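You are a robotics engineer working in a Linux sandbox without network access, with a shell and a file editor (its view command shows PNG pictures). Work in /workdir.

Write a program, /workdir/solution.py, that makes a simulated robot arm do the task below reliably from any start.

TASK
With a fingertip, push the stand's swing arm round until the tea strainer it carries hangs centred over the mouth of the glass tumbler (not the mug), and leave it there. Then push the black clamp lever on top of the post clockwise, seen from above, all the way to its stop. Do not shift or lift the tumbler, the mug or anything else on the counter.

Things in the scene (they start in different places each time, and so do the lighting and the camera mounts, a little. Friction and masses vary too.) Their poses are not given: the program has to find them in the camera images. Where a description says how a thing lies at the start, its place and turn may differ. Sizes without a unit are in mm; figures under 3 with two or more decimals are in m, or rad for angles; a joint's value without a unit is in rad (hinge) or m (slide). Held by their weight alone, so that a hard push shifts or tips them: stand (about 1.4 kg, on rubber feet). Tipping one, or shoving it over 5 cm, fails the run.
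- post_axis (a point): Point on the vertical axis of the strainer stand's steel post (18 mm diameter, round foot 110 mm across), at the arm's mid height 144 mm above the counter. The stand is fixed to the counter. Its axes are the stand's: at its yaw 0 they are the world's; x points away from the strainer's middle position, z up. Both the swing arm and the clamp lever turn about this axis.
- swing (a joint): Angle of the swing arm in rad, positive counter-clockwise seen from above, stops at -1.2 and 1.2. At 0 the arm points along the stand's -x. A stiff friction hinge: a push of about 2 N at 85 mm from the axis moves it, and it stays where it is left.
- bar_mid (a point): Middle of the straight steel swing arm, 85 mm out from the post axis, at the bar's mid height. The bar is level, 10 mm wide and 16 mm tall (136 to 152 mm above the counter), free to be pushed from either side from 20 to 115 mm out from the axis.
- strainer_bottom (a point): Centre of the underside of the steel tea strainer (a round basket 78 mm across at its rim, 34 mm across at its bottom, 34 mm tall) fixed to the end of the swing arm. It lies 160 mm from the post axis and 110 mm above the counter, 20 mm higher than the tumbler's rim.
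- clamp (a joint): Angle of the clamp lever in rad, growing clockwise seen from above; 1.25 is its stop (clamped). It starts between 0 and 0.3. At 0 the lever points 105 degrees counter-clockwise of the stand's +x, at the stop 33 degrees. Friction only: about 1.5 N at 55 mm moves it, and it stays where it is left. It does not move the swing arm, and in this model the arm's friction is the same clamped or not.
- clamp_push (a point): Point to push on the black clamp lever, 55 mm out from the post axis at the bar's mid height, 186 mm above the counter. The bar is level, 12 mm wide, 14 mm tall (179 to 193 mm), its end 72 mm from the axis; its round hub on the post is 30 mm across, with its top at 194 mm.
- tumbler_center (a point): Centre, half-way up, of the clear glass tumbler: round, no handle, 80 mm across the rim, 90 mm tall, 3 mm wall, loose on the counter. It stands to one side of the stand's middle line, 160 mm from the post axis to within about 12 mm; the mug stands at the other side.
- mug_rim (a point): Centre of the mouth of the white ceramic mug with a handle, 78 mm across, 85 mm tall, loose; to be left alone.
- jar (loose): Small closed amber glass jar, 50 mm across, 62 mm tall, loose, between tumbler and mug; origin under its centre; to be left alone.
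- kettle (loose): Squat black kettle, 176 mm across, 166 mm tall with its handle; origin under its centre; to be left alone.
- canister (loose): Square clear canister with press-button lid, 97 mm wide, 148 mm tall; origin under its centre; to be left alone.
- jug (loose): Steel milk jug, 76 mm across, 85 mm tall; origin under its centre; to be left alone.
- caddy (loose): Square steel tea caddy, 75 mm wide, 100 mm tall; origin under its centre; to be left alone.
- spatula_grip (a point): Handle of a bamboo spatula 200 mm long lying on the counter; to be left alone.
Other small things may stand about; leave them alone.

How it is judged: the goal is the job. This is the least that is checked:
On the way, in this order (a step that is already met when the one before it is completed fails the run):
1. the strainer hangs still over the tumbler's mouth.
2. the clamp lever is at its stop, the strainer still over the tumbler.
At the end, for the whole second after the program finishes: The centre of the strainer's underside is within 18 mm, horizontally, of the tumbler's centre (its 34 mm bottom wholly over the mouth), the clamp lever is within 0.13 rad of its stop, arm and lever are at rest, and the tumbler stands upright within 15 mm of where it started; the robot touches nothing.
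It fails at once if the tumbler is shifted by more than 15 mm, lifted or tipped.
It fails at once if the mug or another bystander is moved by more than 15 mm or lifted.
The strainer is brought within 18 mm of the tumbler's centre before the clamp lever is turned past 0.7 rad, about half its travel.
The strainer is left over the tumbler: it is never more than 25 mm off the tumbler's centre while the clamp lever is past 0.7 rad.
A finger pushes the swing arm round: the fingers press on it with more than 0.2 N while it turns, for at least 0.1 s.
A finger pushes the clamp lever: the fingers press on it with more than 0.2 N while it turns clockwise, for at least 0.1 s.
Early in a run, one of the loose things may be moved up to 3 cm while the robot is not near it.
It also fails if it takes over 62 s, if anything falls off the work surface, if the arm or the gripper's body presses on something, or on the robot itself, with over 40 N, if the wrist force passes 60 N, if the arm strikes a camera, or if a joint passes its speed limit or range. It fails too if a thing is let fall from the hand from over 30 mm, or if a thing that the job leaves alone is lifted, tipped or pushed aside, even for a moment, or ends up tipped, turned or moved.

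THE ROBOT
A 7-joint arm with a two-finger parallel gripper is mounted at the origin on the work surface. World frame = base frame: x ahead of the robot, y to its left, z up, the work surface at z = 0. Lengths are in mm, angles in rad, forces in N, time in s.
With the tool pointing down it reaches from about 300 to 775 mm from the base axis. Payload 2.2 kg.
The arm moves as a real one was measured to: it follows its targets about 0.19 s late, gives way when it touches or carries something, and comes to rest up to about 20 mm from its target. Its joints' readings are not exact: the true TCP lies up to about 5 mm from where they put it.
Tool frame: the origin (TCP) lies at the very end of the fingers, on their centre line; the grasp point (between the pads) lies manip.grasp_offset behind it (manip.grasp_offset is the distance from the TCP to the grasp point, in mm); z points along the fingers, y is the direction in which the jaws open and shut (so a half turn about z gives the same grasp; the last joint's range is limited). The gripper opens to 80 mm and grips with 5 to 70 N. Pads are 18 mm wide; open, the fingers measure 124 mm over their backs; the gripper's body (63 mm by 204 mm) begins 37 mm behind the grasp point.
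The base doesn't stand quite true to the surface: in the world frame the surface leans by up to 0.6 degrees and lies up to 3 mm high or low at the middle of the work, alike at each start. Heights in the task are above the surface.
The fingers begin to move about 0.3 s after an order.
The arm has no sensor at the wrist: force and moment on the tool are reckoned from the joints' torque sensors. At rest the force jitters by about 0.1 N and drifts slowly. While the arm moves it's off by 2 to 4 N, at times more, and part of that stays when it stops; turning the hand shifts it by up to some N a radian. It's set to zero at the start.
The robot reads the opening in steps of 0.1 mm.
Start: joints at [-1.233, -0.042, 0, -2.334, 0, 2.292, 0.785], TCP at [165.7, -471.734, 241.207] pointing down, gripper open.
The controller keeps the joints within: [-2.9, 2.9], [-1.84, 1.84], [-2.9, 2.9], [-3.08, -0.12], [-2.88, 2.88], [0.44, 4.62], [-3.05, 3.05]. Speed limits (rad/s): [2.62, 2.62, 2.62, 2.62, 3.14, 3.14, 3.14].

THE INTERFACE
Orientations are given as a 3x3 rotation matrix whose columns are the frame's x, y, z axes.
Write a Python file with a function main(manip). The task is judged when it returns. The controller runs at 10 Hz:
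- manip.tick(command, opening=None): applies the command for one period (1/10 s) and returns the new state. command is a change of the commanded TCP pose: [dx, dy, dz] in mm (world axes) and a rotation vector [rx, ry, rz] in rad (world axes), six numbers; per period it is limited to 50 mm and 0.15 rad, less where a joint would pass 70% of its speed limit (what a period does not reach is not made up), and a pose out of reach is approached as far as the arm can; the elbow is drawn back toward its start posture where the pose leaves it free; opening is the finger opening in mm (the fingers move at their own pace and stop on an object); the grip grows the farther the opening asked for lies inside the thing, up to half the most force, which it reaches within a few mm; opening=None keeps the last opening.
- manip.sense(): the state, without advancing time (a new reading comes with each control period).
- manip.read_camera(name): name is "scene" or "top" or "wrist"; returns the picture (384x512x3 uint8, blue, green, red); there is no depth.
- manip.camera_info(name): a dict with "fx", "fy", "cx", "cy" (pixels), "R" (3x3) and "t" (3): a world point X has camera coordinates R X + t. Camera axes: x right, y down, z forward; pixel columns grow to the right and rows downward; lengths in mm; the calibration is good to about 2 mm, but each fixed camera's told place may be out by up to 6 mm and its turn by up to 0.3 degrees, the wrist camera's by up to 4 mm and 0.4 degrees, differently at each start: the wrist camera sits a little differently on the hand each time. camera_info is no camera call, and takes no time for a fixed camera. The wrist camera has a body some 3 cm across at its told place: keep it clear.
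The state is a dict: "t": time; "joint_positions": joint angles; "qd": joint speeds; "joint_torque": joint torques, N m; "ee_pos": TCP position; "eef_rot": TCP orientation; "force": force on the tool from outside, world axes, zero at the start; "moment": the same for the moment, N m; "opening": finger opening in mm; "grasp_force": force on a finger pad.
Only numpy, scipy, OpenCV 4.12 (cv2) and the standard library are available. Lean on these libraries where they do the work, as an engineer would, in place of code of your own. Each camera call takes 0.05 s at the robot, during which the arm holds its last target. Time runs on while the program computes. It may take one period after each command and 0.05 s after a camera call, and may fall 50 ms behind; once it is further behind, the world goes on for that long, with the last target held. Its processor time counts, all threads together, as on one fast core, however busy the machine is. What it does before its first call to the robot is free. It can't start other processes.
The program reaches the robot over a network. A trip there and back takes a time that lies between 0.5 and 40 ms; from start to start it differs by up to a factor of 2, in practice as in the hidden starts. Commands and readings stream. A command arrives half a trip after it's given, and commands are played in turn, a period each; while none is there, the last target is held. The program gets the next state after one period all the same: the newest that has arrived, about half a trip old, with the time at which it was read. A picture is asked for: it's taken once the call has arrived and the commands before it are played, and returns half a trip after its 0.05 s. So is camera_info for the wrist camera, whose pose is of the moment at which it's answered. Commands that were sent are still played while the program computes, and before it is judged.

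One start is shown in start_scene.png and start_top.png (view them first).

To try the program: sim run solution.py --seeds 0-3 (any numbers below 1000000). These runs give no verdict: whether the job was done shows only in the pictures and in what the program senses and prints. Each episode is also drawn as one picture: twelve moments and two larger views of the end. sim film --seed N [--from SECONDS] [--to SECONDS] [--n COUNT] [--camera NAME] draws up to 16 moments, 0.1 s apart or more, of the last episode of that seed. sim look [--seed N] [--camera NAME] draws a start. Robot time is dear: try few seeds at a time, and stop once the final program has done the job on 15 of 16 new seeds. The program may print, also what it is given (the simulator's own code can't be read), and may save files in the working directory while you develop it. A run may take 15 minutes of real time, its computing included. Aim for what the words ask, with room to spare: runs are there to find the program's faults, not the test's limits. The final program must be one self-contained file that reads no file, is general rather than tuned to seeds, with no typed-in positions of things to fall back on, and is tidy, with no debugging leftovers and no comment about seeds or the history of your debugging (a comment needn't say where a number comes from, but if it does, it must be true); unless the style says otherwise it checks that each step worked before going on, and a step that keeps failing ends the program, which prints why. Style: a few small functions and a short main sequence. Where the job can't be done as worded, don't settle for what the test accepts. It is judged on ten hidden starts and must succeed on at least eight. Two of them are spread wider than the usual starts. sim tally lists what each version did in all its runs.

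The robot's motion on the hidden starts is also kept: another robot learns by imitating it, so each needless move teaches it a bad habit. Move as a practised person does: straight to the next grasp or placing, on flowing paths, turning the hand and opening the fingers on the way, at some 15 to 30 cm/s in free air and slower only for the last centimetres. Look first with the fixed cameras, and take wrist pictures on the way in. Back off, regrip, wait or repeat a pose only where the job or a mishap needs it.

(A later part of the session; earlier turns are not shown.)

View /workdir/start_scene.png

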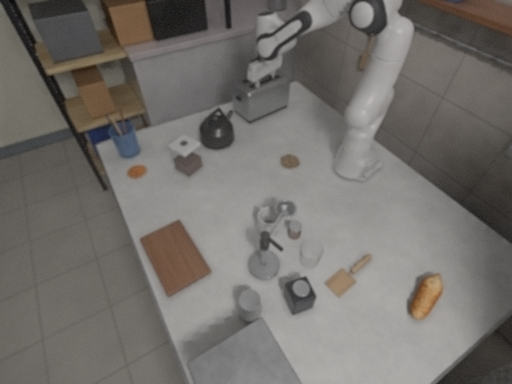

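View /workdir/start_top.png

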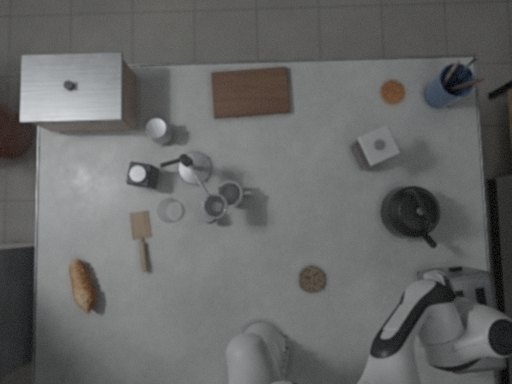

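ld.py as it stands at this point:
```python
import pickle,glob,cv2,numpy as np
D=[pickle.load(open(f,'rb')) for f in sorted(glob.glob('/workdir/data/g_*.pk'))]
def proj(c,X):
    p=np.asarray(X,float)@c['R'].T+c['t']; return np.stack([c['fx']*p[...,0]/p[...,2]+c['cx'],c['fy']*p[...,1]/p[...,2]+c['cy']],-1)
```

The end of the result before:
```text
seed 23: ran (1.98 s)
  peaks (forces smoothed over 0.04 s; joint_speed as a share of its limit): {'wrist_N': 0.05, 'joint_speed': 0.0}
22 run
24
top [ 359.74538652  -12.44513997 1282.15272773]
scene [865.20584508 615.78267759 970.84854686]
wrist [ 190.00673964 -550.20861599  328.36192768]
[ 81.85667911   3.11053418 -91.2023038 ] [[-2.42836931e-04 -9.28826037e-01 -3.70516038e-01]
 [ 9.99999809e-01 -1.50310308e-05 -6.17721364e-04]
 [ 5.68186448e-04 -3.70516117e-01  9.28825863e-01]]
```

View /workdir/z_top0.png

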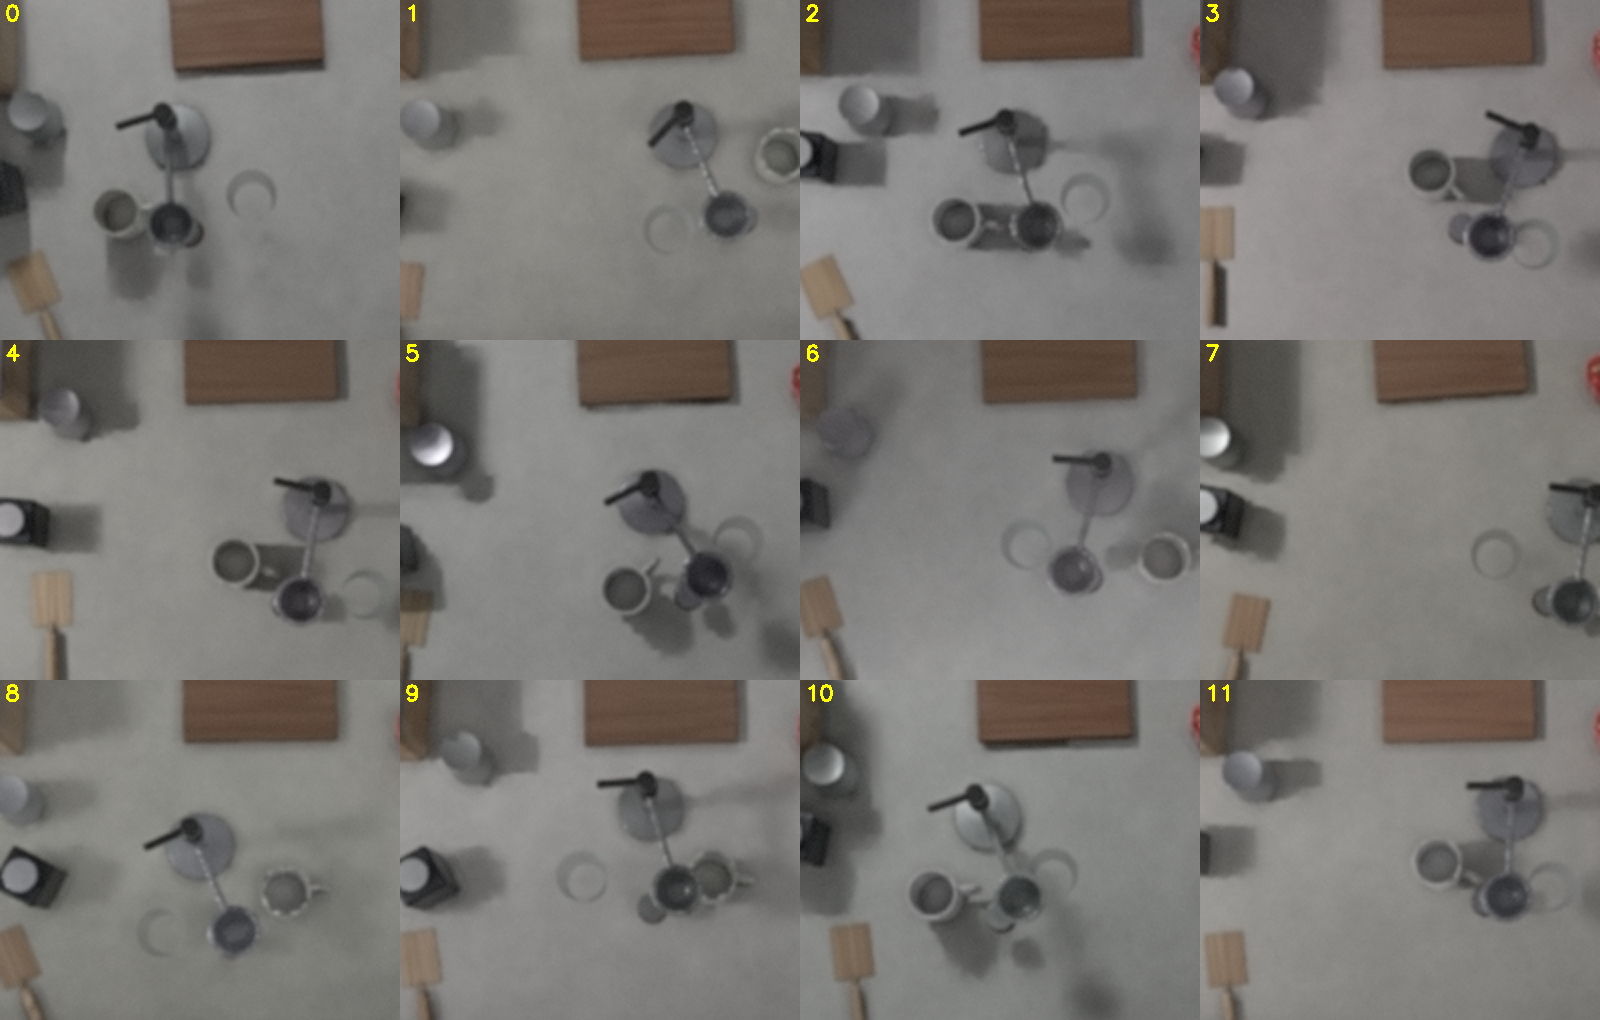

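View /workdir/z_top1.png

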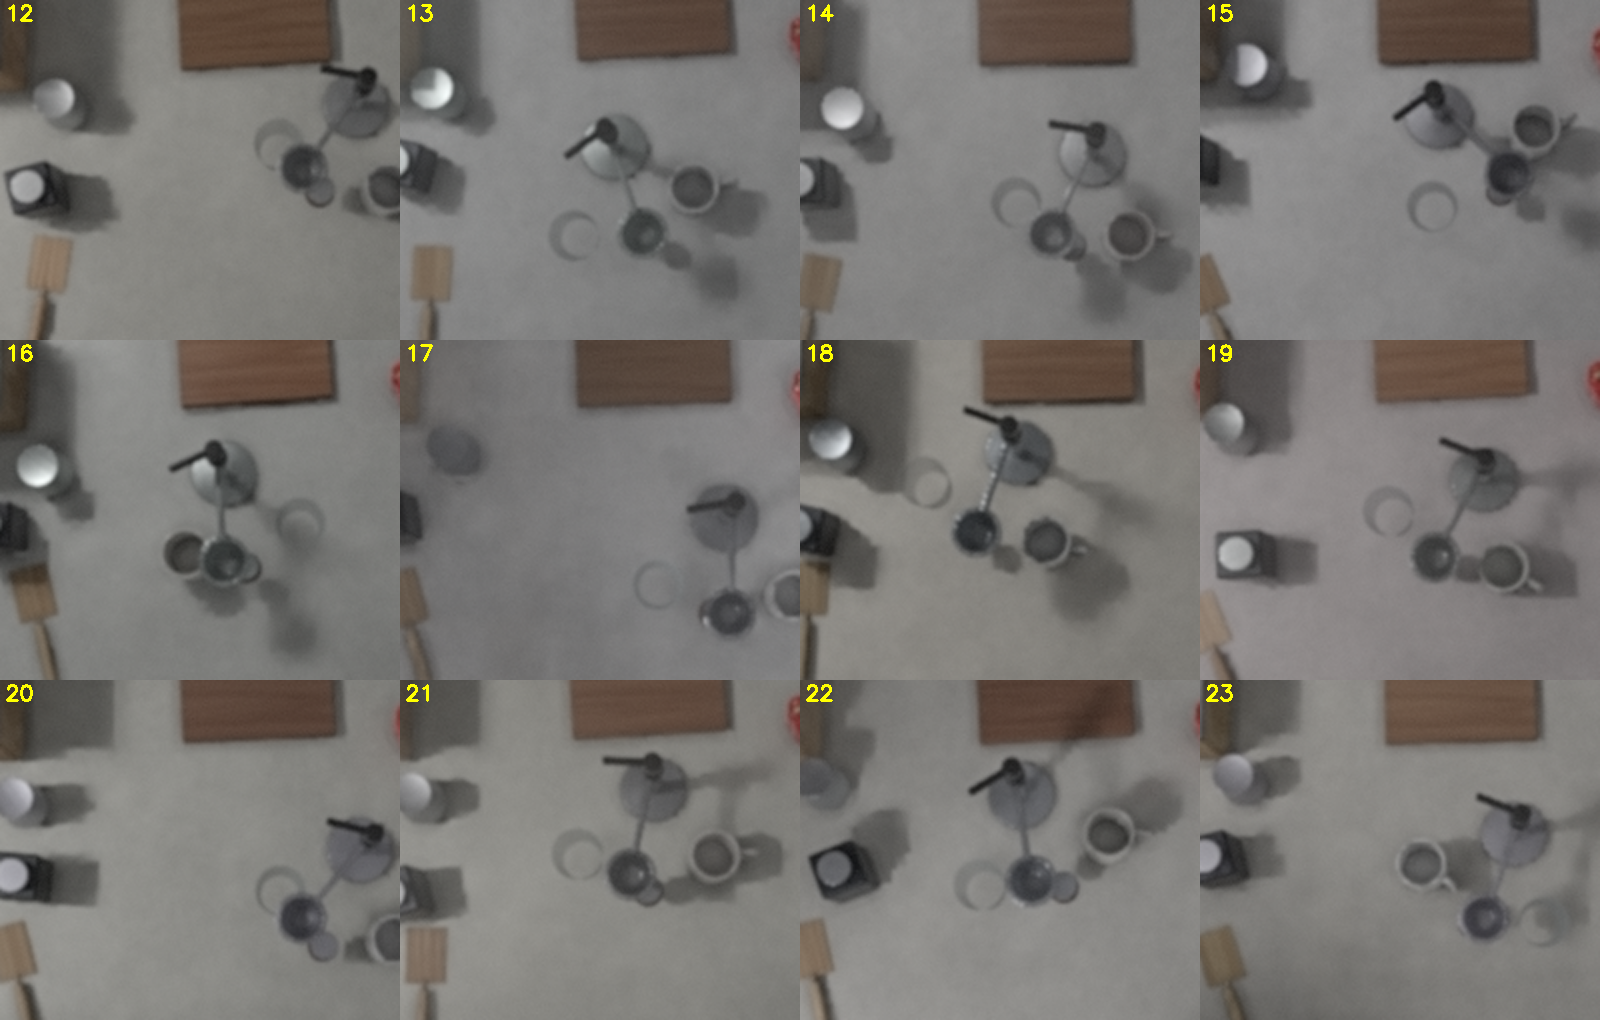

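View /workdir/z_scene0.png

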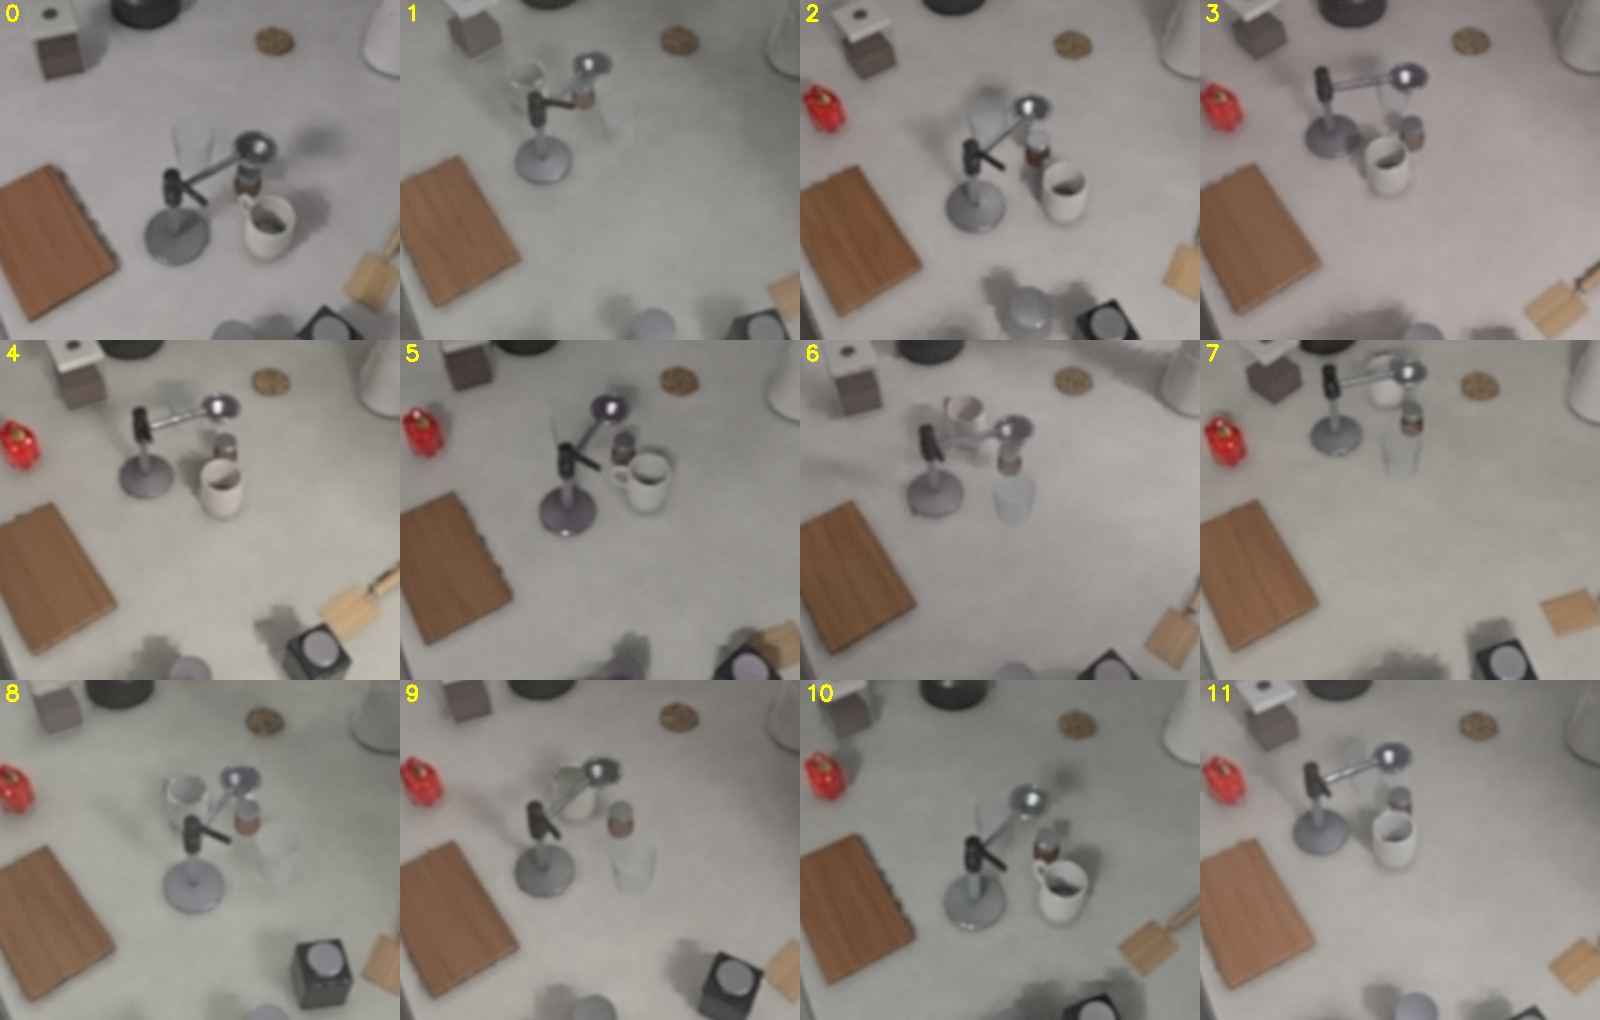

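```bash
cd /workdir; cat > v0.py <<'E'
import cv2,numpy as np
def proj(c,X):
    p=np.asarray(X,float)@c['R'].T+c['t']; return np.stack([c['fx']*p[...,0]/p[...,2]+c['cx'],c['fy']*p[...,1]/p[...,2]+c['cy']],-1)
def plan(img,c,z,org,n,res):
    K=np.array([[c['fx'],0,c['cx']],[0,c['fy'],c['cy']],[0,0,1]])
    H=K@np.column_stack([c['R'][:,0]*res,c['R'][:,1]*res,c['R']@[org[0],org[1],z]+c['t']])
    return cv2.warpPerspective(img,H,n,flags=cv2.INTER_LINEAR|cv2.WARP_INVERSE_MAP,borderMode=cv2.BORDER_REPLICATE)
def lever(img,c):
    g=np.log(cv2.cvtColor(img,cv2.COLOR_BGR2GRAY).astype(np.float32)+8)
    org=np.array([300,-450]);res=3
    P=plan(g,c,187,org,(200,300),res)
    y,x=np.mgrid[-30:31,-30:31]*res
    best=[]
    for a in np.radians(np.arange(30,170,6)):
        u=x*np.cos(a)+y*np.sin(a);v=-x*np.sin(a)+y*np.cos(a)
        d=np.minimum(np.hypot(x,y)-15,np.maximum(abs(v)-6,abs(u-36)-36))
        T=np.clip(d/6+.5,0,1).astype(np.float32);M=(d<12).astype(np.float32)
        s=cv2.matchTemplate(P,T,cv2.TM_CCOEFF_NORMED,mask=M);s=np.nan_to_num(s,posinf=0)
        _,m,_,l=cv2.minMaxLoc(s);best.append((m,a,org+(np.array(l)+30)*res))
    return max(best,key=lambda b:b[0])
E
python3 -c "
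from ld import *
import v0,time
for i,d in enumerate(D):
  t=time.time();m,a,p=v0.lever(d['top'][0],d['top_i']);print(i,round(m,2),round(np.degrees(a)),p,round(time.time()-t,2))
"
cat > ex1.py <<'E'
import sys,pickle,time,numpy as np,cv2
from scipy.spatial.transform import Rotation as Ro
exec(open('/workdir/v0.py').read())
def main(m):
    sc,a,p=lever(m.read_camera('top'),m.camera_info('top'))
    s=m.sense();pos=s['ee_pos'].copy();R=s['eef_rot'].copy();L=[];I=[]
    def go(P,R1,n):
        nonlocal pos,R
        d=np.array(P)-pos;r=Ro.from_matrix(R1@R.T).as_rotvec()
        u=np.linspace(0,1,n+1);w=np.diff(u*u*(3-2*u))
        for k in w:
            pos=pos+d*k;L.append((pos,m.tick(np.r_[d*k,r*k],0)))
        R=R1
    def shot():
        for _ in range(6):L.append((pos,m.tick(np.zeros(6),0)))
        I.append((m.read_camera('wrist'),m.camera_info('wrist'),m.sense(),m.read_camera('top'),m.read_camera('scene')))
    def rot(t):return Ro.from_euler('y',-t).as_matrix()@np.diag([1,-1,-1.])
    go([p[0]-130,p[1],300],rot(.35),35);shot()
    go([p[0]-110,p[1],250],rot(.35),8);shot()
    go([p[0]-100,p[1],215],rot(.35),8);shot()
    go([p[0]-30,p[1]+50,215],rot(0),10);shot()
    pickle.dump((p,L,I),open('/workdir/data/e_%d.pk'%(time.time()*1000),'wb'))
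E
sim run ex1.py --seeds 1-3; python3 -c "
import pickle,glob,cv2,numpy as np
np.set_printoptions(precision=1,suppress=True,linewidth=150)
E=[pickle.load(open(f,'rb')) for f in sorted(glob.glob('data/e_*'))]
cv2.imwrite('z.png',np.vstack([np.hstack([i[0] for i in e[2]]) for e in E]))
for p,s in E[0][1]:print(round(s['t'],2),p,s['ee_pos']-p,s['force'])
"
```

View /workdir/z.png

```text
0 0.79 102 [630 144] 0.23
1 0.85 132 [627 -27] 0.22
2 0.82 108 [621  84] 0.23
3 0.79 66 [600 -99] 0.23
4 0.81 78 [579 -84] 0.22
5 0.76 114 [585  24] 0.26
6 0.82 84 [615 -54] 0.26
7 0.85 78 [ 561 -192] 0.23
8 0.84 114 [579 105] 0.22
9 0.8 90 [642  27] 0.22
10 0.78 108 [627 129] 0.21
11 0.81 90 [645 -72] 0.21
12 0.76 72 [ 675 -153] 0.21
13 0.8 126 [609  84] 0.21
14 0.81 78 [600 -48] 0.21
15 0.8 126 [663  45] 0.19
16 0.76 108 [630  66] 0.17
17 0.8 102 [564 -99] 0.17
18 0.78 66 [666  81] 0.17
19 0.8 66 [621 -33] 0.17
20 0.85 78 [ 573 -159] 0.21
21 0.8 84 [672  15] 0.21
22 0.83 120 [663  72] 0.22
23 0.82 66 [600 -81] 0.22
seed 1: ran (10.88 s, 0.14 s of it while the program computed)
  peaks (forces smoothed over 0.04 s; joint_speed as a share of its limit): {'wrist_N': 0.75, 'joint_speed': 0.32}
seed 2: ran (10.87 s, 0.16 s of it while the program computed)
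  peaks (forces smoothed over 0.04 s; joint_speed as a share of its limit): {'wrist_N': 0.74, 'joint_speed': 0.3}
seed 3: ran (11.03 s, 0.2 s of it while the program computed)
  peaks (forces smoothed over 0.04 s; joint_speed as a share of its limit): {'wrist_N': 0.82, 'joint_speed': 0.26}
seed 1 drawn, picture: /workdir/pics/film_27_1.png
seed 2 drawn, picture: /workdir/pics/film_27_2.png
seed 3 drawn, picture: /workdir/pics/film_27_3.png
3 run
0.37 [ 166.2 -470.4  237.8] [-0.6 -0.9 -0.1] [-0.1  0.   0. ]
0.47 [ 168.2 -467.7  238.3] [-2.7 -3.6 -0.6] [-0. -0.  0.]
0.57 [ 171.5 -463.3  239. ] [-5.8 -8.  -1.3] [-0.2 -0.1  0.1]
0.67 [ 175.8 -457.3  239.9] [ -8.9 -13.5  -2.3] [-0.9 -0.5 -0.2]
0.77 [ 181.3 -449.9  241.1] [-10.9 -19.1  -3.9] [-1.3 -1.4 -1.1]
0.87 [ 187.7 -441.1  242.6] [-12.4 -23.8  -6.1] [-1.2 -2.2 -1.9]
0.97 [ 195.  -431.1  244.2] [-13.7 -27.6  -7.6] [-1.  -2.1 -2.5]
1.07 [ 203.2 -419.9  246. ] [-14.5 -30.7  -8.4] [-0.8 -2.6 -3. ]
1.17 [ 212.1 -407.7  247.9] [-15.4 -33.2  -8.5] [-0.4 -1.8 -3. ]
1.27 [ 221.8 -394.6  250. ] [-16.2 -35.2  -8.5] [-1.4 -1.8 -1.9]
1.37 [ 232.  -380.6  252.3] [-17.  -36.8  -8.3] [-1.4 -1.9 -1.5]
1.47 [ 242.7 -366.   254.6] [-17.6 -38.   -8.2] [-0.9 -2.2 -1.7]
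1.57 [ 253.8 -350.7  257.1] [-18.1 -39.   -8.2] [-2.  -2.4 -1.6]
1.67 [ 265.3 -335.   259.6] [-18.5 -39.7  -8.2] [-2.8 -1.1 -2.9]
1.77 [ 277.1 -318.9  262.2] [-18.7 -40.2  -8.1] [-1.6 -2.4 -1. ]
1.87 [ 289.1 -302.5  264.9] [-18.9 -40.3  -8. ] [-0.6 -2.6 -2.4]
1.97 [ 301.2 -286.   267.5] [-19.1 -40.2  -7.9] [-0.4 -3.  -2.5]
2.07 [ 313.4 -269.4  270.2] [-19.1 -39.9  -7.7] [-0.6 -2.2 -3.3]
2.17 [ 325.5 -252.8  272.8] [-19.2 -39.4  -7.4] [-2.4 -3.  -1.9]
2.27 [ 337.4 -236.5  275.5] [-19.1 -38.6  -7.1] [-2.2 -1.2 -1.8]
2.37 [ 349.2 -220.3  278.1] [-19.  -37.7  -6.9] [-1.9 -1.9 -2.7]
2.47 [ 360.7 -204.6  280.6] [-18.7 -36.5  -6.5] [-1.  -2.1 -3.1]
2.57 [ 371.9 -189.4  283. ] [-18.4 -35.3  -6.2] [-2.2 -2.  -1.5]
2.67 [ 382.6 -174.7  285.4] [-17.9 -33.9  -6. ] [-3.  -1.6 -2.8]
2.77 [ 392.8 -160.8  287.6] [-17.3 -32.4  -5.6] [-2.1 -2.  -2.3]
2.87 [ 402.4 -147.7  289.8] [-16.7 -30.6  -5.5] [-1.  -2.4 -0.9]
2.97 [ 411.3 -135.5  291.7] [-16.4 -28.6  -5.7] [-1.  -1.9 -2.8]
3.07 [ 419.5 -124.3  293.5] [-16.5 -26.3  -5.7] [-1.3 -1.4 -2.3]
3.17 [ 426.9 -114.2  295.1] [-16.8 -23.8  -5.6] [-1.  -2.8 -1.8]
3.27 [ 433.3 -105.5  296.5] [-17.1 -21.1  -5.2] [-1.6 -2.9 -2.4]
3.37 [438.7 -98.  297.7] [-17.1 -18.2  -4.4] [-2.4 -2.2 -3. ]
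3.47 [443.1 -92.  298.7] [-16.1 -15.2  -3.4] [-2.3 -2.3 -2.2]
3.57 [446.3 -87.6 299.4] [-14.2 -11.9  -2.6] [-2.4 -1.8 -1.8]
3.67 [448.3 -84.9 299.9] [-11.8  -8.4  -2.1] [-3.4 -2.3 -2.7]
3.77 [449. -84. 300.] [-8.8 -4.4 -1.8] [-2.8 -1.1 -2.6]
3.87 [449. -84. 300.] [-6.2 -1.  -1.8] [-3.3 -1.1 -2.6]
3.97 [449. -84. 300.] [-4.9  0.6 -1.9] [-2.9 -0.5 -2.4]
4.07 [449. -84. 300.] [-4.5  0.8 -2. ] [-3.  -0.7 -2.3]
4.17 [449. -84. 300.] [-4.6  0.4 -2. ] [-3.  -0.5 -2.1]
4.27 [449. -84. 300.] [-4.6 -0.1 -1.9] [-2.7 -0.1 -2.2]
4.37 [449. -84. 300.] [-4.6 -0.2 -1.7] [-3.1 -0.2 -2.1]
4.71 [449.9 -84.  297.9] [-5.4 -0.3  0.5] [-3.4 -0.1 -1.9]
4.81 [452.1 -84.  292.2] [-7.4 -0.4  6. ] [-3.5  0.1 -1.5]
4.91 [455.3 -84.  284.2] [-9.6 -0.5 13. ] [-4.   0.4 -1. ]
5.01 [459. -84. 275.] [-11.   -0.6  19. ] [-3.9  0.  -1. ]
5.11 [462.7 -84.  265.8] [-11.3  -0.6  22.2] [-2.2 -0.4 -0.2]
5.21 [465.9 -84.  257.8] [-10.8  -0.7  21.7] [-2.2  0.3 -1.4]
5.31 [468.1 -84.  252.1] [-9.5 -0.7 17.5] [-1.5  0.7 -1. ]
5.41 [469. -84. 250.] [-7.4 -0.7 10.1] [-1.4 -0.7 -1.2]
5.51 [469. -84. 250.] [-5.6 -0.6  2.3] [-0.8 -0.5 -1.6]
5.61 [469. -84. 250.] [-4.8 -0.7 -2.5] [-0.2 -0.4 -1.5]
5.71 [469. -84. 250.] [-4.5 -0.8 -3.8] [-0.1 -0.3 -1.1]
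5.81 [469. -84. 250.] [-4.1 -1.  -3.4] [-0.  -0.4 -1. ]
5.91 [469. -84. 250.] [-3.8 -1.2 -3. ] [-0.3 -0.3 -1.9]
6.01 [469. -84. 250.] [-3.7 -1.2 -2.7] [-0.2 -0.2 -1.9]
6.35 [469.4 -84.  248.5] [-4.2 -1.3 -1.3] [-0.2  0.1 -1.8]
6.45 [470.6 -84.  244.5] [-5.3 -1.3  2.8] [-0.3  0.1 -1.7]
6.55 [472.2 -84.  238.9] [-6.5 -1.3  8.2] [-0.5  0.2 -1.3]
6.65 [474.  -84.  232.5] [-7.3 -1.3 13.1] [-0.6  0.6 -0. ]
6.75 [475.8 -84.  226.1] [-7.7 -1.3 15.6] [-0.7  0.3  0.4]
6.85 [477.4 -84.  220.5] [-7.6 -1.3 15.2] [-1.9 -0.1 -0.1]
6.95 [478.6 -84.  216.5] [-7.3 -1.4 12.1] [-2.  -0.3 -0.5]
7.05 [479. -84. 215.] [-6.5 -1.4  6.8] [-1.8 -1.  -0. ]
7.15 [479. -84. 215.] [-5.9 -1.3  1.4] [-1.6 -1.4 -0.7]
7.25 [479. -84. 215.] [-5.5 -1.3 -1.8] [-1.  -1.4 -0.4]
7.35 [479. -84. 215.] [-5.1 -1.4 -2.6] [-1.6 -1.4 -0.5]
7.45 [479. -84. 215.] [-4.7 -1.5 -2.2] [-2.1 -1.3 -0.7]
7.55 [479. -84. 215.] [-4.4 -1.5 -1.9] [-1.9 -1.4 -1.3]
7.65 [479. -84. 215.] [-4.4 -1.5 -1.8] [-1.8 -1.5 -1.2]
7.99 [481.  -82.6 215. ] [-6.3 -2.8 -1.8] [-1.8 -1.5 -1.2]
8.09 [486.3 -78.8 215. ] [-11.3  -6.5  -1.5] [-2.2 -1.7 -1.5]
8.19 [494.1 -73.2 215. ] [-17.2 -11.7  -0.6] [-2.8 -2.6 -2.3]
8.29 [503.6 -66.4 215. ] [-23.5 -15.8  -0.3] [-2.8 -2.7 -2.6]
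8.39 [514. -59. 215.] [-28.1 -17.2   0.4] [-2.6 -3.3 -2.5]
8.49 [524.4 -51.6 215. ] [-30.2 -17.1   1.9] [-3.6 -2.  -3.1]
8.59 [533.9 -44.8 215. ] [-30.1 -16.2   3.3] [-2.1 -0.8 -3.3]
8.69 [541.7 -39.2 215. ] [-27.7 -14.2   4. ] [-2.7 -0.8 -1.9]
8.79 [547.  -35.4 215. ] [-22.9 -11.1   3.9] [-2.7 -0.1 -1.7]
8.89 [549. -34. 215.] [-15.5  -6.9   2.9] [-2.3 -0.2 -1.8]
8.99 [549. -34. 215.] [-7.9 -3.2  1.1] [-1.5 -0.2 -1.7]
9.09 [549. -34. 215.] [-2.7 -1.6 -1. ] [-2.1  0.2 -1.7]
9.19 [549. -34. 215.] [-0.4 -1.4 -2.8] [-2.6 -0.3 -1.4]
9.29 [549. -34. 215.] [ 0.  -1.4 -3.5] [-2.9 -0.2 -1. ]
9.39 [549. -34. 215.] [ 0.1 -1.4 -3.4] [-3.1 -0.2 -1.1]
9.49 [549. -34. 215.] [ 0.2 -1.3 -3.3] [-3.  -0.2 -1.1]
```

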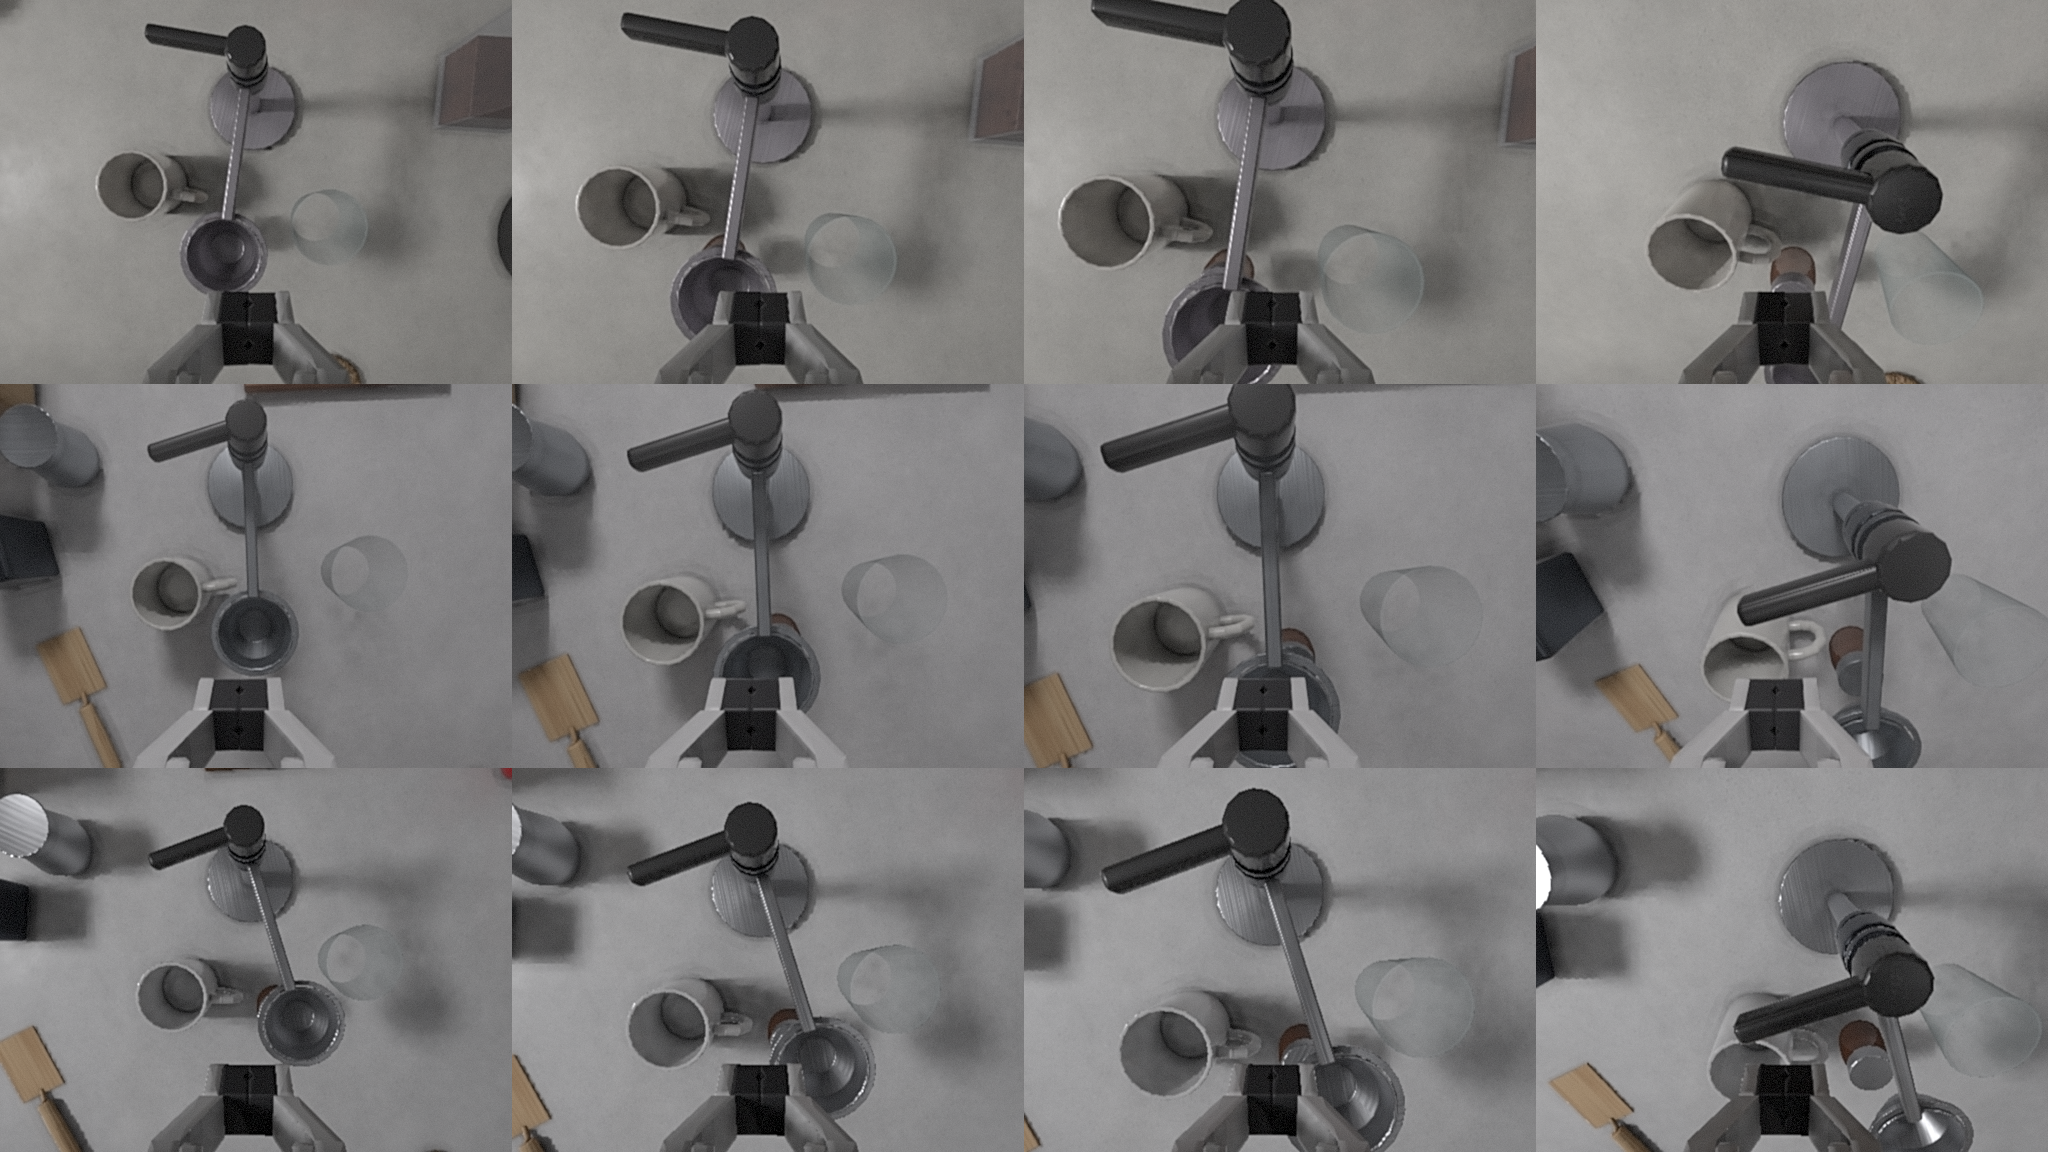

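```bash
cd /workdir; python3 -c "
import pickle,glob,cv2,numpy as np
import v0
E=[pickle.load(open(f,'rb')) for f in sorted(glob.glob('data/e_*'))]
T=[]
for e in E[:2]:
  im,c=e[2][0][:2];p=e[0]
  row=[]
  for z in (0,90,144,194):
    a=v0.plan(im,c,z,p+[-230,-200],(600,800),.5)
    a=np.clip((a.astype(float)-30)*1.8,0,255).astype(np.uint8)
    row.append(a[:,:560])
  T.append(np.hstack(row))
cv2.imwrite('z.png',np.vstack(T))
cv2.imwrite('z2.png',np.vstack([np.hstack([cv2.resize(i[k][60:300,160:400],None,fx=2,fy=2) for i in E[1][2]]) for k in (3,4)]))
"
```

View /workdir/z.png

View /workdir/pics/film_27_2.png

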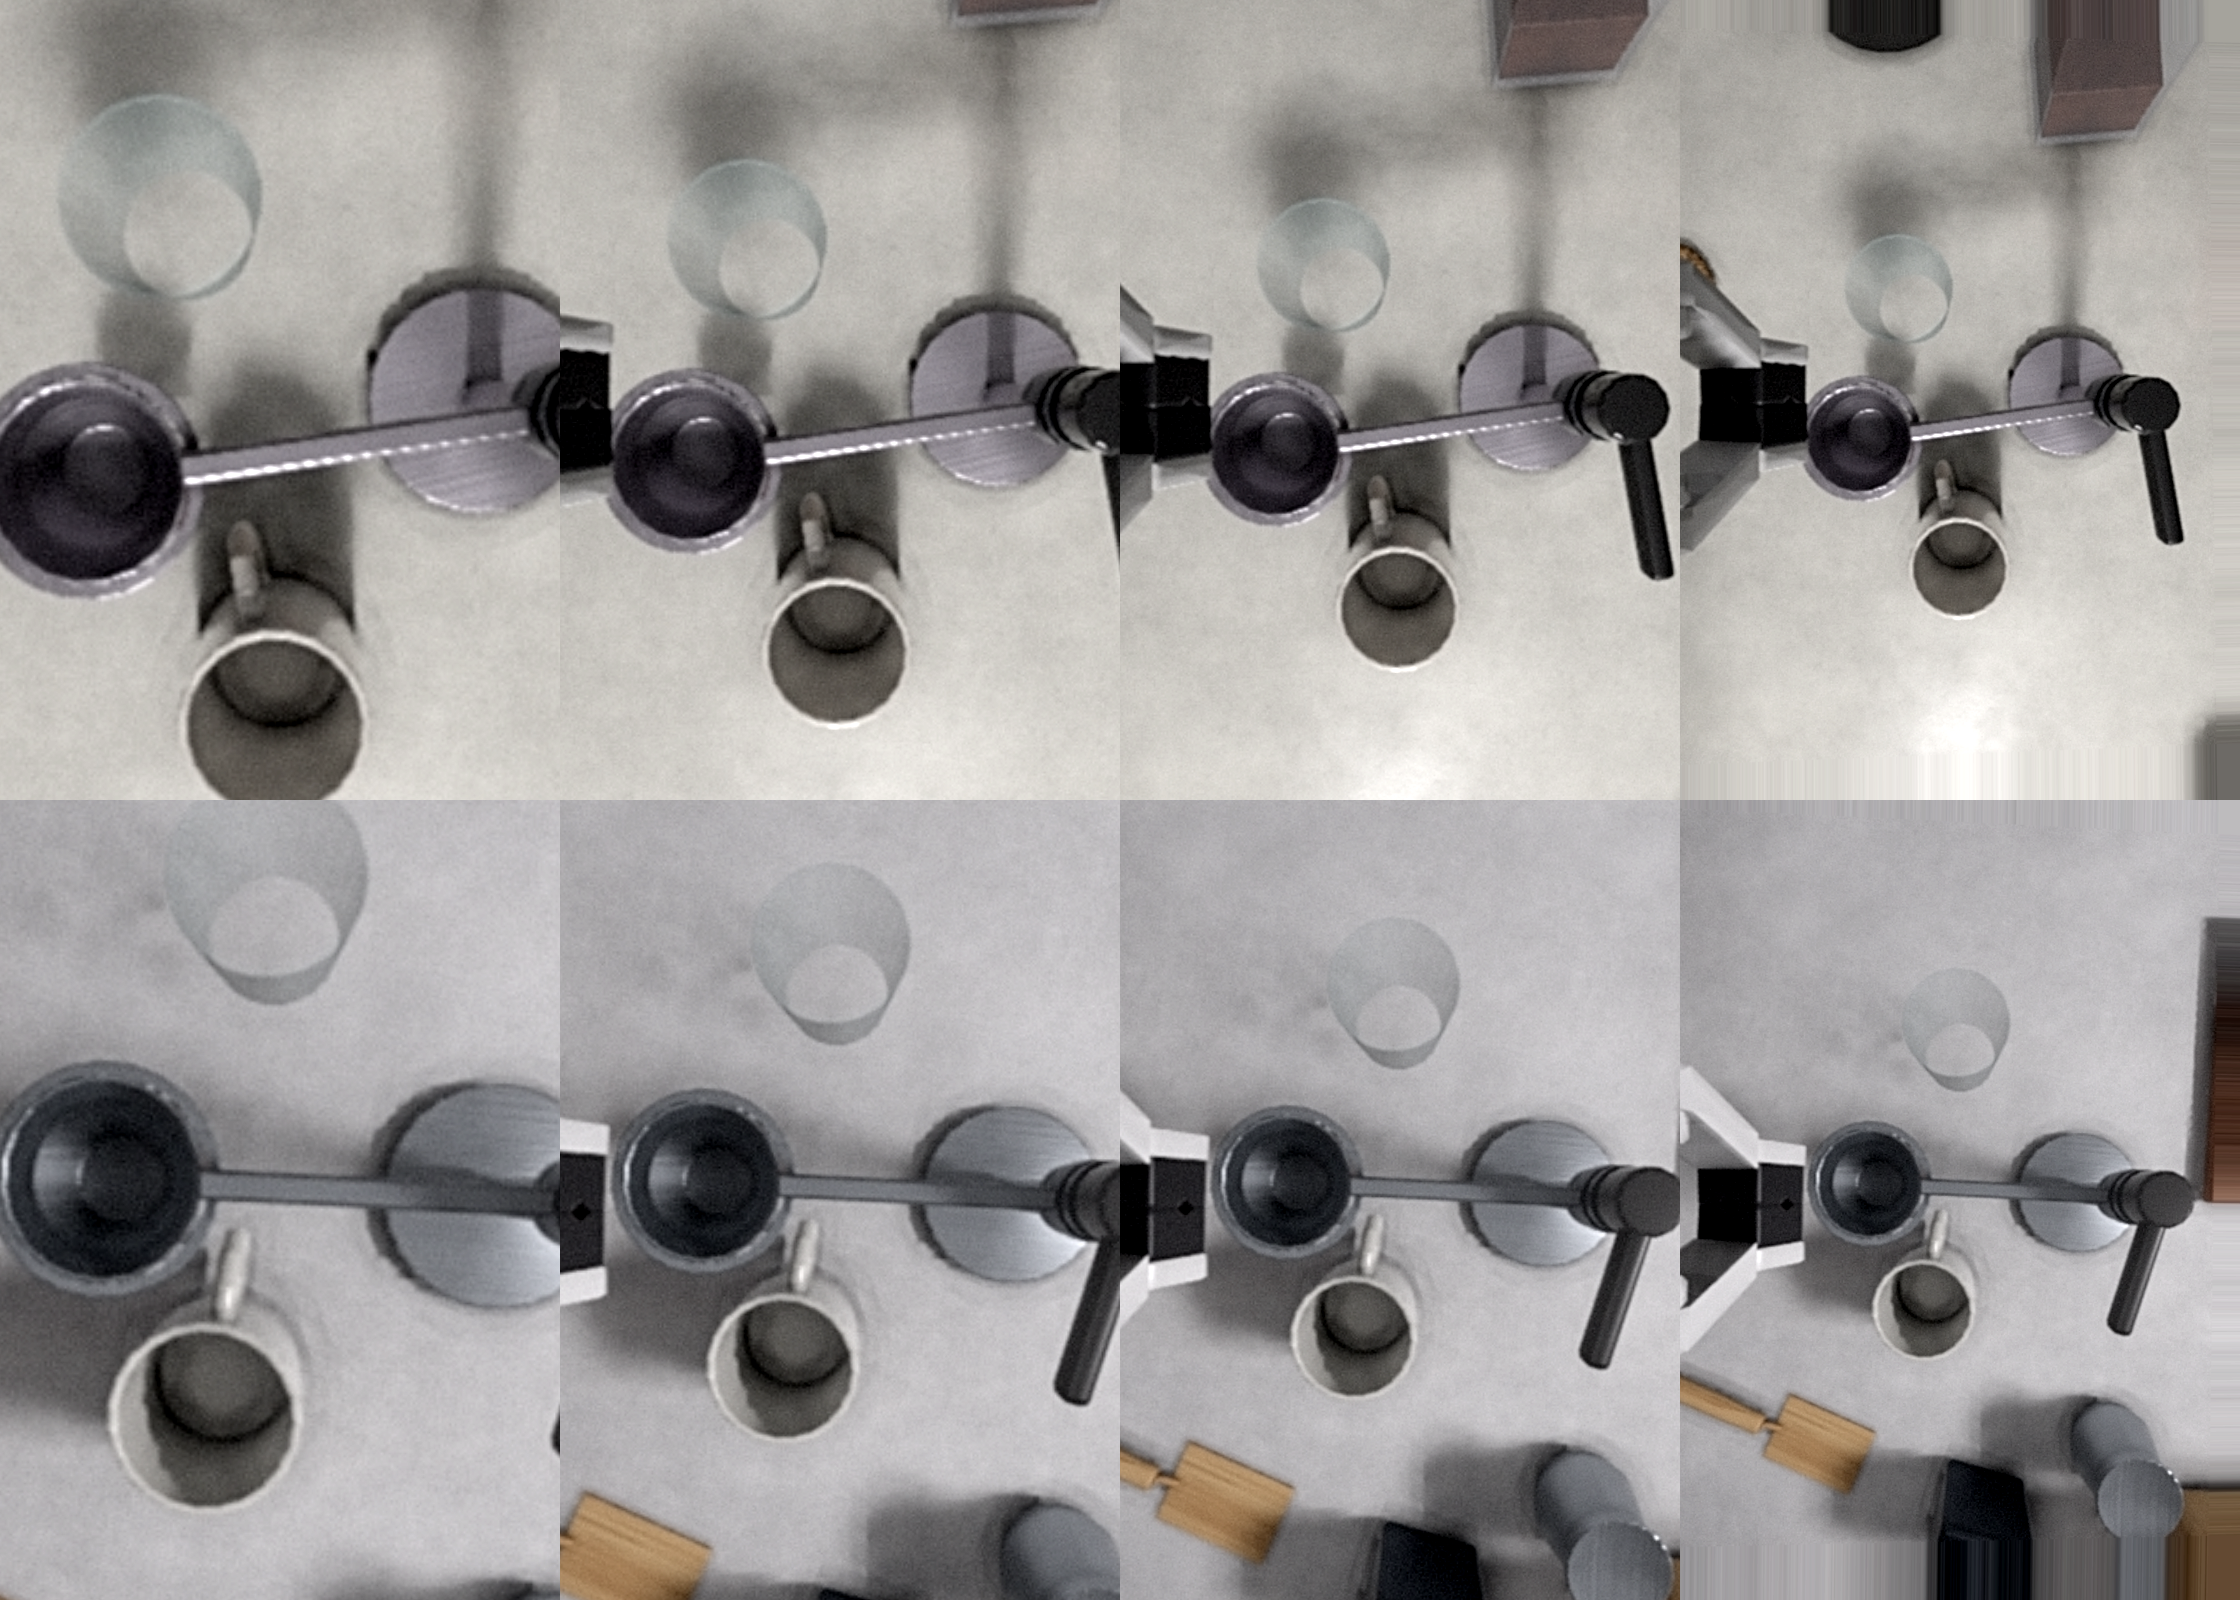

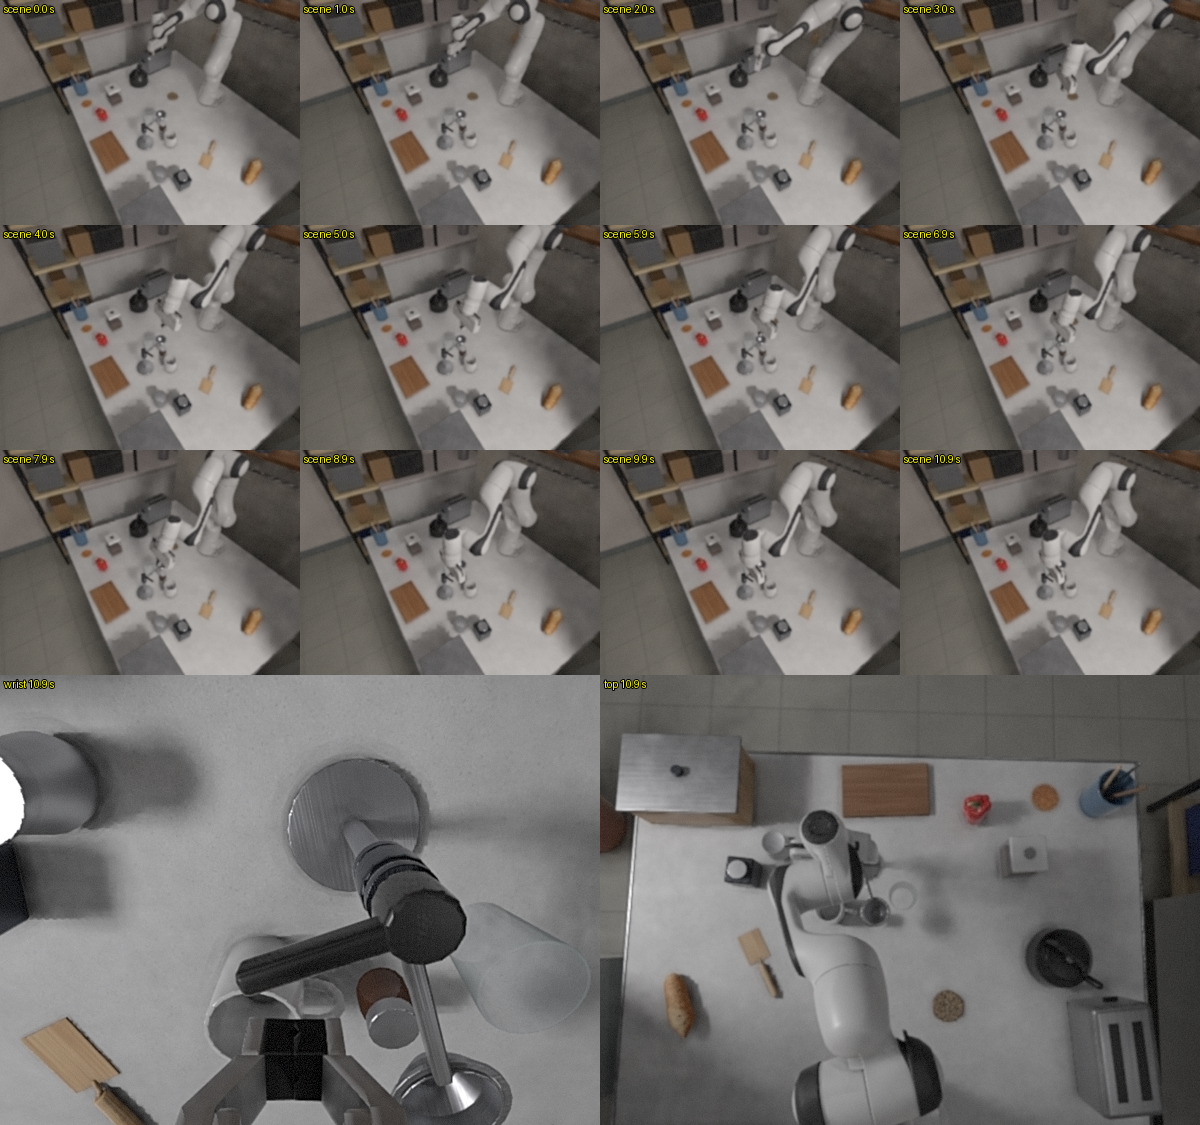

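```bash
cd /workdir; cat > cal.py <<'E'
import pickle,glob,cv2,numpy as np,v0
from scipy.optimize import minimize
np.set_printoptions(precision=1,suppress=True,linewidth=150)
E=[pickle.load(open(f,'rb')) for f in sorted(glob.glob('data/e_*'))]
A=np.linspace(0,2*np.pi,96,endpoint=False);N=np.c_[np.cos(A),np.sin(A),0*A]
def sh(g,c,X):
    uv=v0.proj(c,X).astype(np.float32).reshape(-1,96,2)
    return cv2.remap(g,uv,None,cv2.INTER_LINEAR,borderMode=cv2.BORDER_CONSTANT,borderValue=np.nan)
def sc(V,P,gap,sg):
    s=0
    for g,c in V:
        C=P[:,None,:3];r=P[:,None,3:4]
        e=np.nan_to_num(np.tanh((sh(g,c,C+N*(r+gap))-sh(g,c,C+N*(r-gap)))/.12))
        s=s+(abs(e) if sg==0 else e*sg).mean(1)
    return s/len(V)
def grid(*a):return np.stack(np.meshgrid(*a,indexing='ij'),-1).reshape(-1,len(a))
for e in E:
    V=[(cv2.GaussianBlur(np.log(i[0].mean(2).astype(np.float32)+8),(0,0),.8),i[1]) for i in e[2]];p=e[0]
    for i in e[2]:
        s=i[2];c=i[1];print('handeye',s['eef_rot'].T@(-c['R'].T@c['t']-s['ee_pos']))
    def fit(name,x0,span,sg):
        P=grid(np.arange(-span,span+1,2.),np.arange(-span,span+1,2.),[0],[0])+x0
        x=P[np.argmax(sc(V[:1],P,2,sg))]
        for st in (2,1,1,.5,.25):
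            P=grid(*[np.arange(-3,4)*st]*2,np.arange(-4,5)*st*1.5,np.arange(-2,3)*st/2)+x;s=sc(V,P,1,sg);x=P[np.argmax(s)]
        print(name,x,round(s.max(),2));return x
    h=fit('hub',[*p,194,15],16,1);fit('foot',[*h[:2],10,55],6,0)
    k=E.index(e) if 0 else [id(q) for q in E].index(id(e))
    a=[np.pi-.14,np.pi+.03,np.pi+.28][k];q=h[:2]+160*np.array([np.cos(a),np.sin(a)])
    fit('str in',[*q,146,34],20,1);fit('str out',[*q,144,41],20,0)
    q=h[:2]+[[-130,-82],[-105,-128],[-80,-130]][k]
    t=fit('rim',[*q,90,40],30,1);fit('base',[*t[:2],0,33],4,0)
E
python3 cal.py
```

```text
handeye [ 81.9   3.1 -91.3]
handeye [ 81.9   3.1 -91.2]
handeye [ 81.9   3.1 -91.2]
handeye [ 81.9   3.1 -91.2]
hub [584.8 -80.5 192.9  14.6] 0.7
foot [588.8 -83.    4.   54.8] 0.67
str in [426.6 -57.2 141.9  31.5] 0.47
str out [427.6 -58.9 146.2  38. ] 0.55
rim [ 440.2 -164.8   74.2   41.9] 0.18
base [ 442.8 -166.    -3.8   32.5] 0.36
handeye [ 81.9   3.1 -91.2]
handeye [ 81.9   3.1 -91.3]
handeye [ 81.9   3.1 -91.2]
handeye [ 81.9   3.1 -91.2]
hub [645.5 145.  185.   15.8] 0.62
foot [646.2 143.   16.8  55.6] 0.61
str in [484.3 135.5 147.5  30.5] 0.58
str out [490.8 135.  146.2  36.8] 0.5
rim [533.5  14.   81.   42.4] 0.19
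base [537.2  19.5  11.2  31.1] 0.37
handeye [ 81.9   3.1 -91.2]
handeye [ 81.9   3.  -91.2]
handeye [ 81.8   3.1 -91.2]
handeye [ 81.8   3.1 -91.2]
hub [618.5  86.  193.2  14.4] 0.71
foot [621.8  84.5  14.1  55.5] 0.62
str in [466.7  35.8 140.8  31. ] 0.55
str out [466.7  34.  136.1  39. ] 0.59
rim [520.  -37.5  81.   40.6] 0.16
base [522.  -39.   -1.1  32.4] 0.4
```

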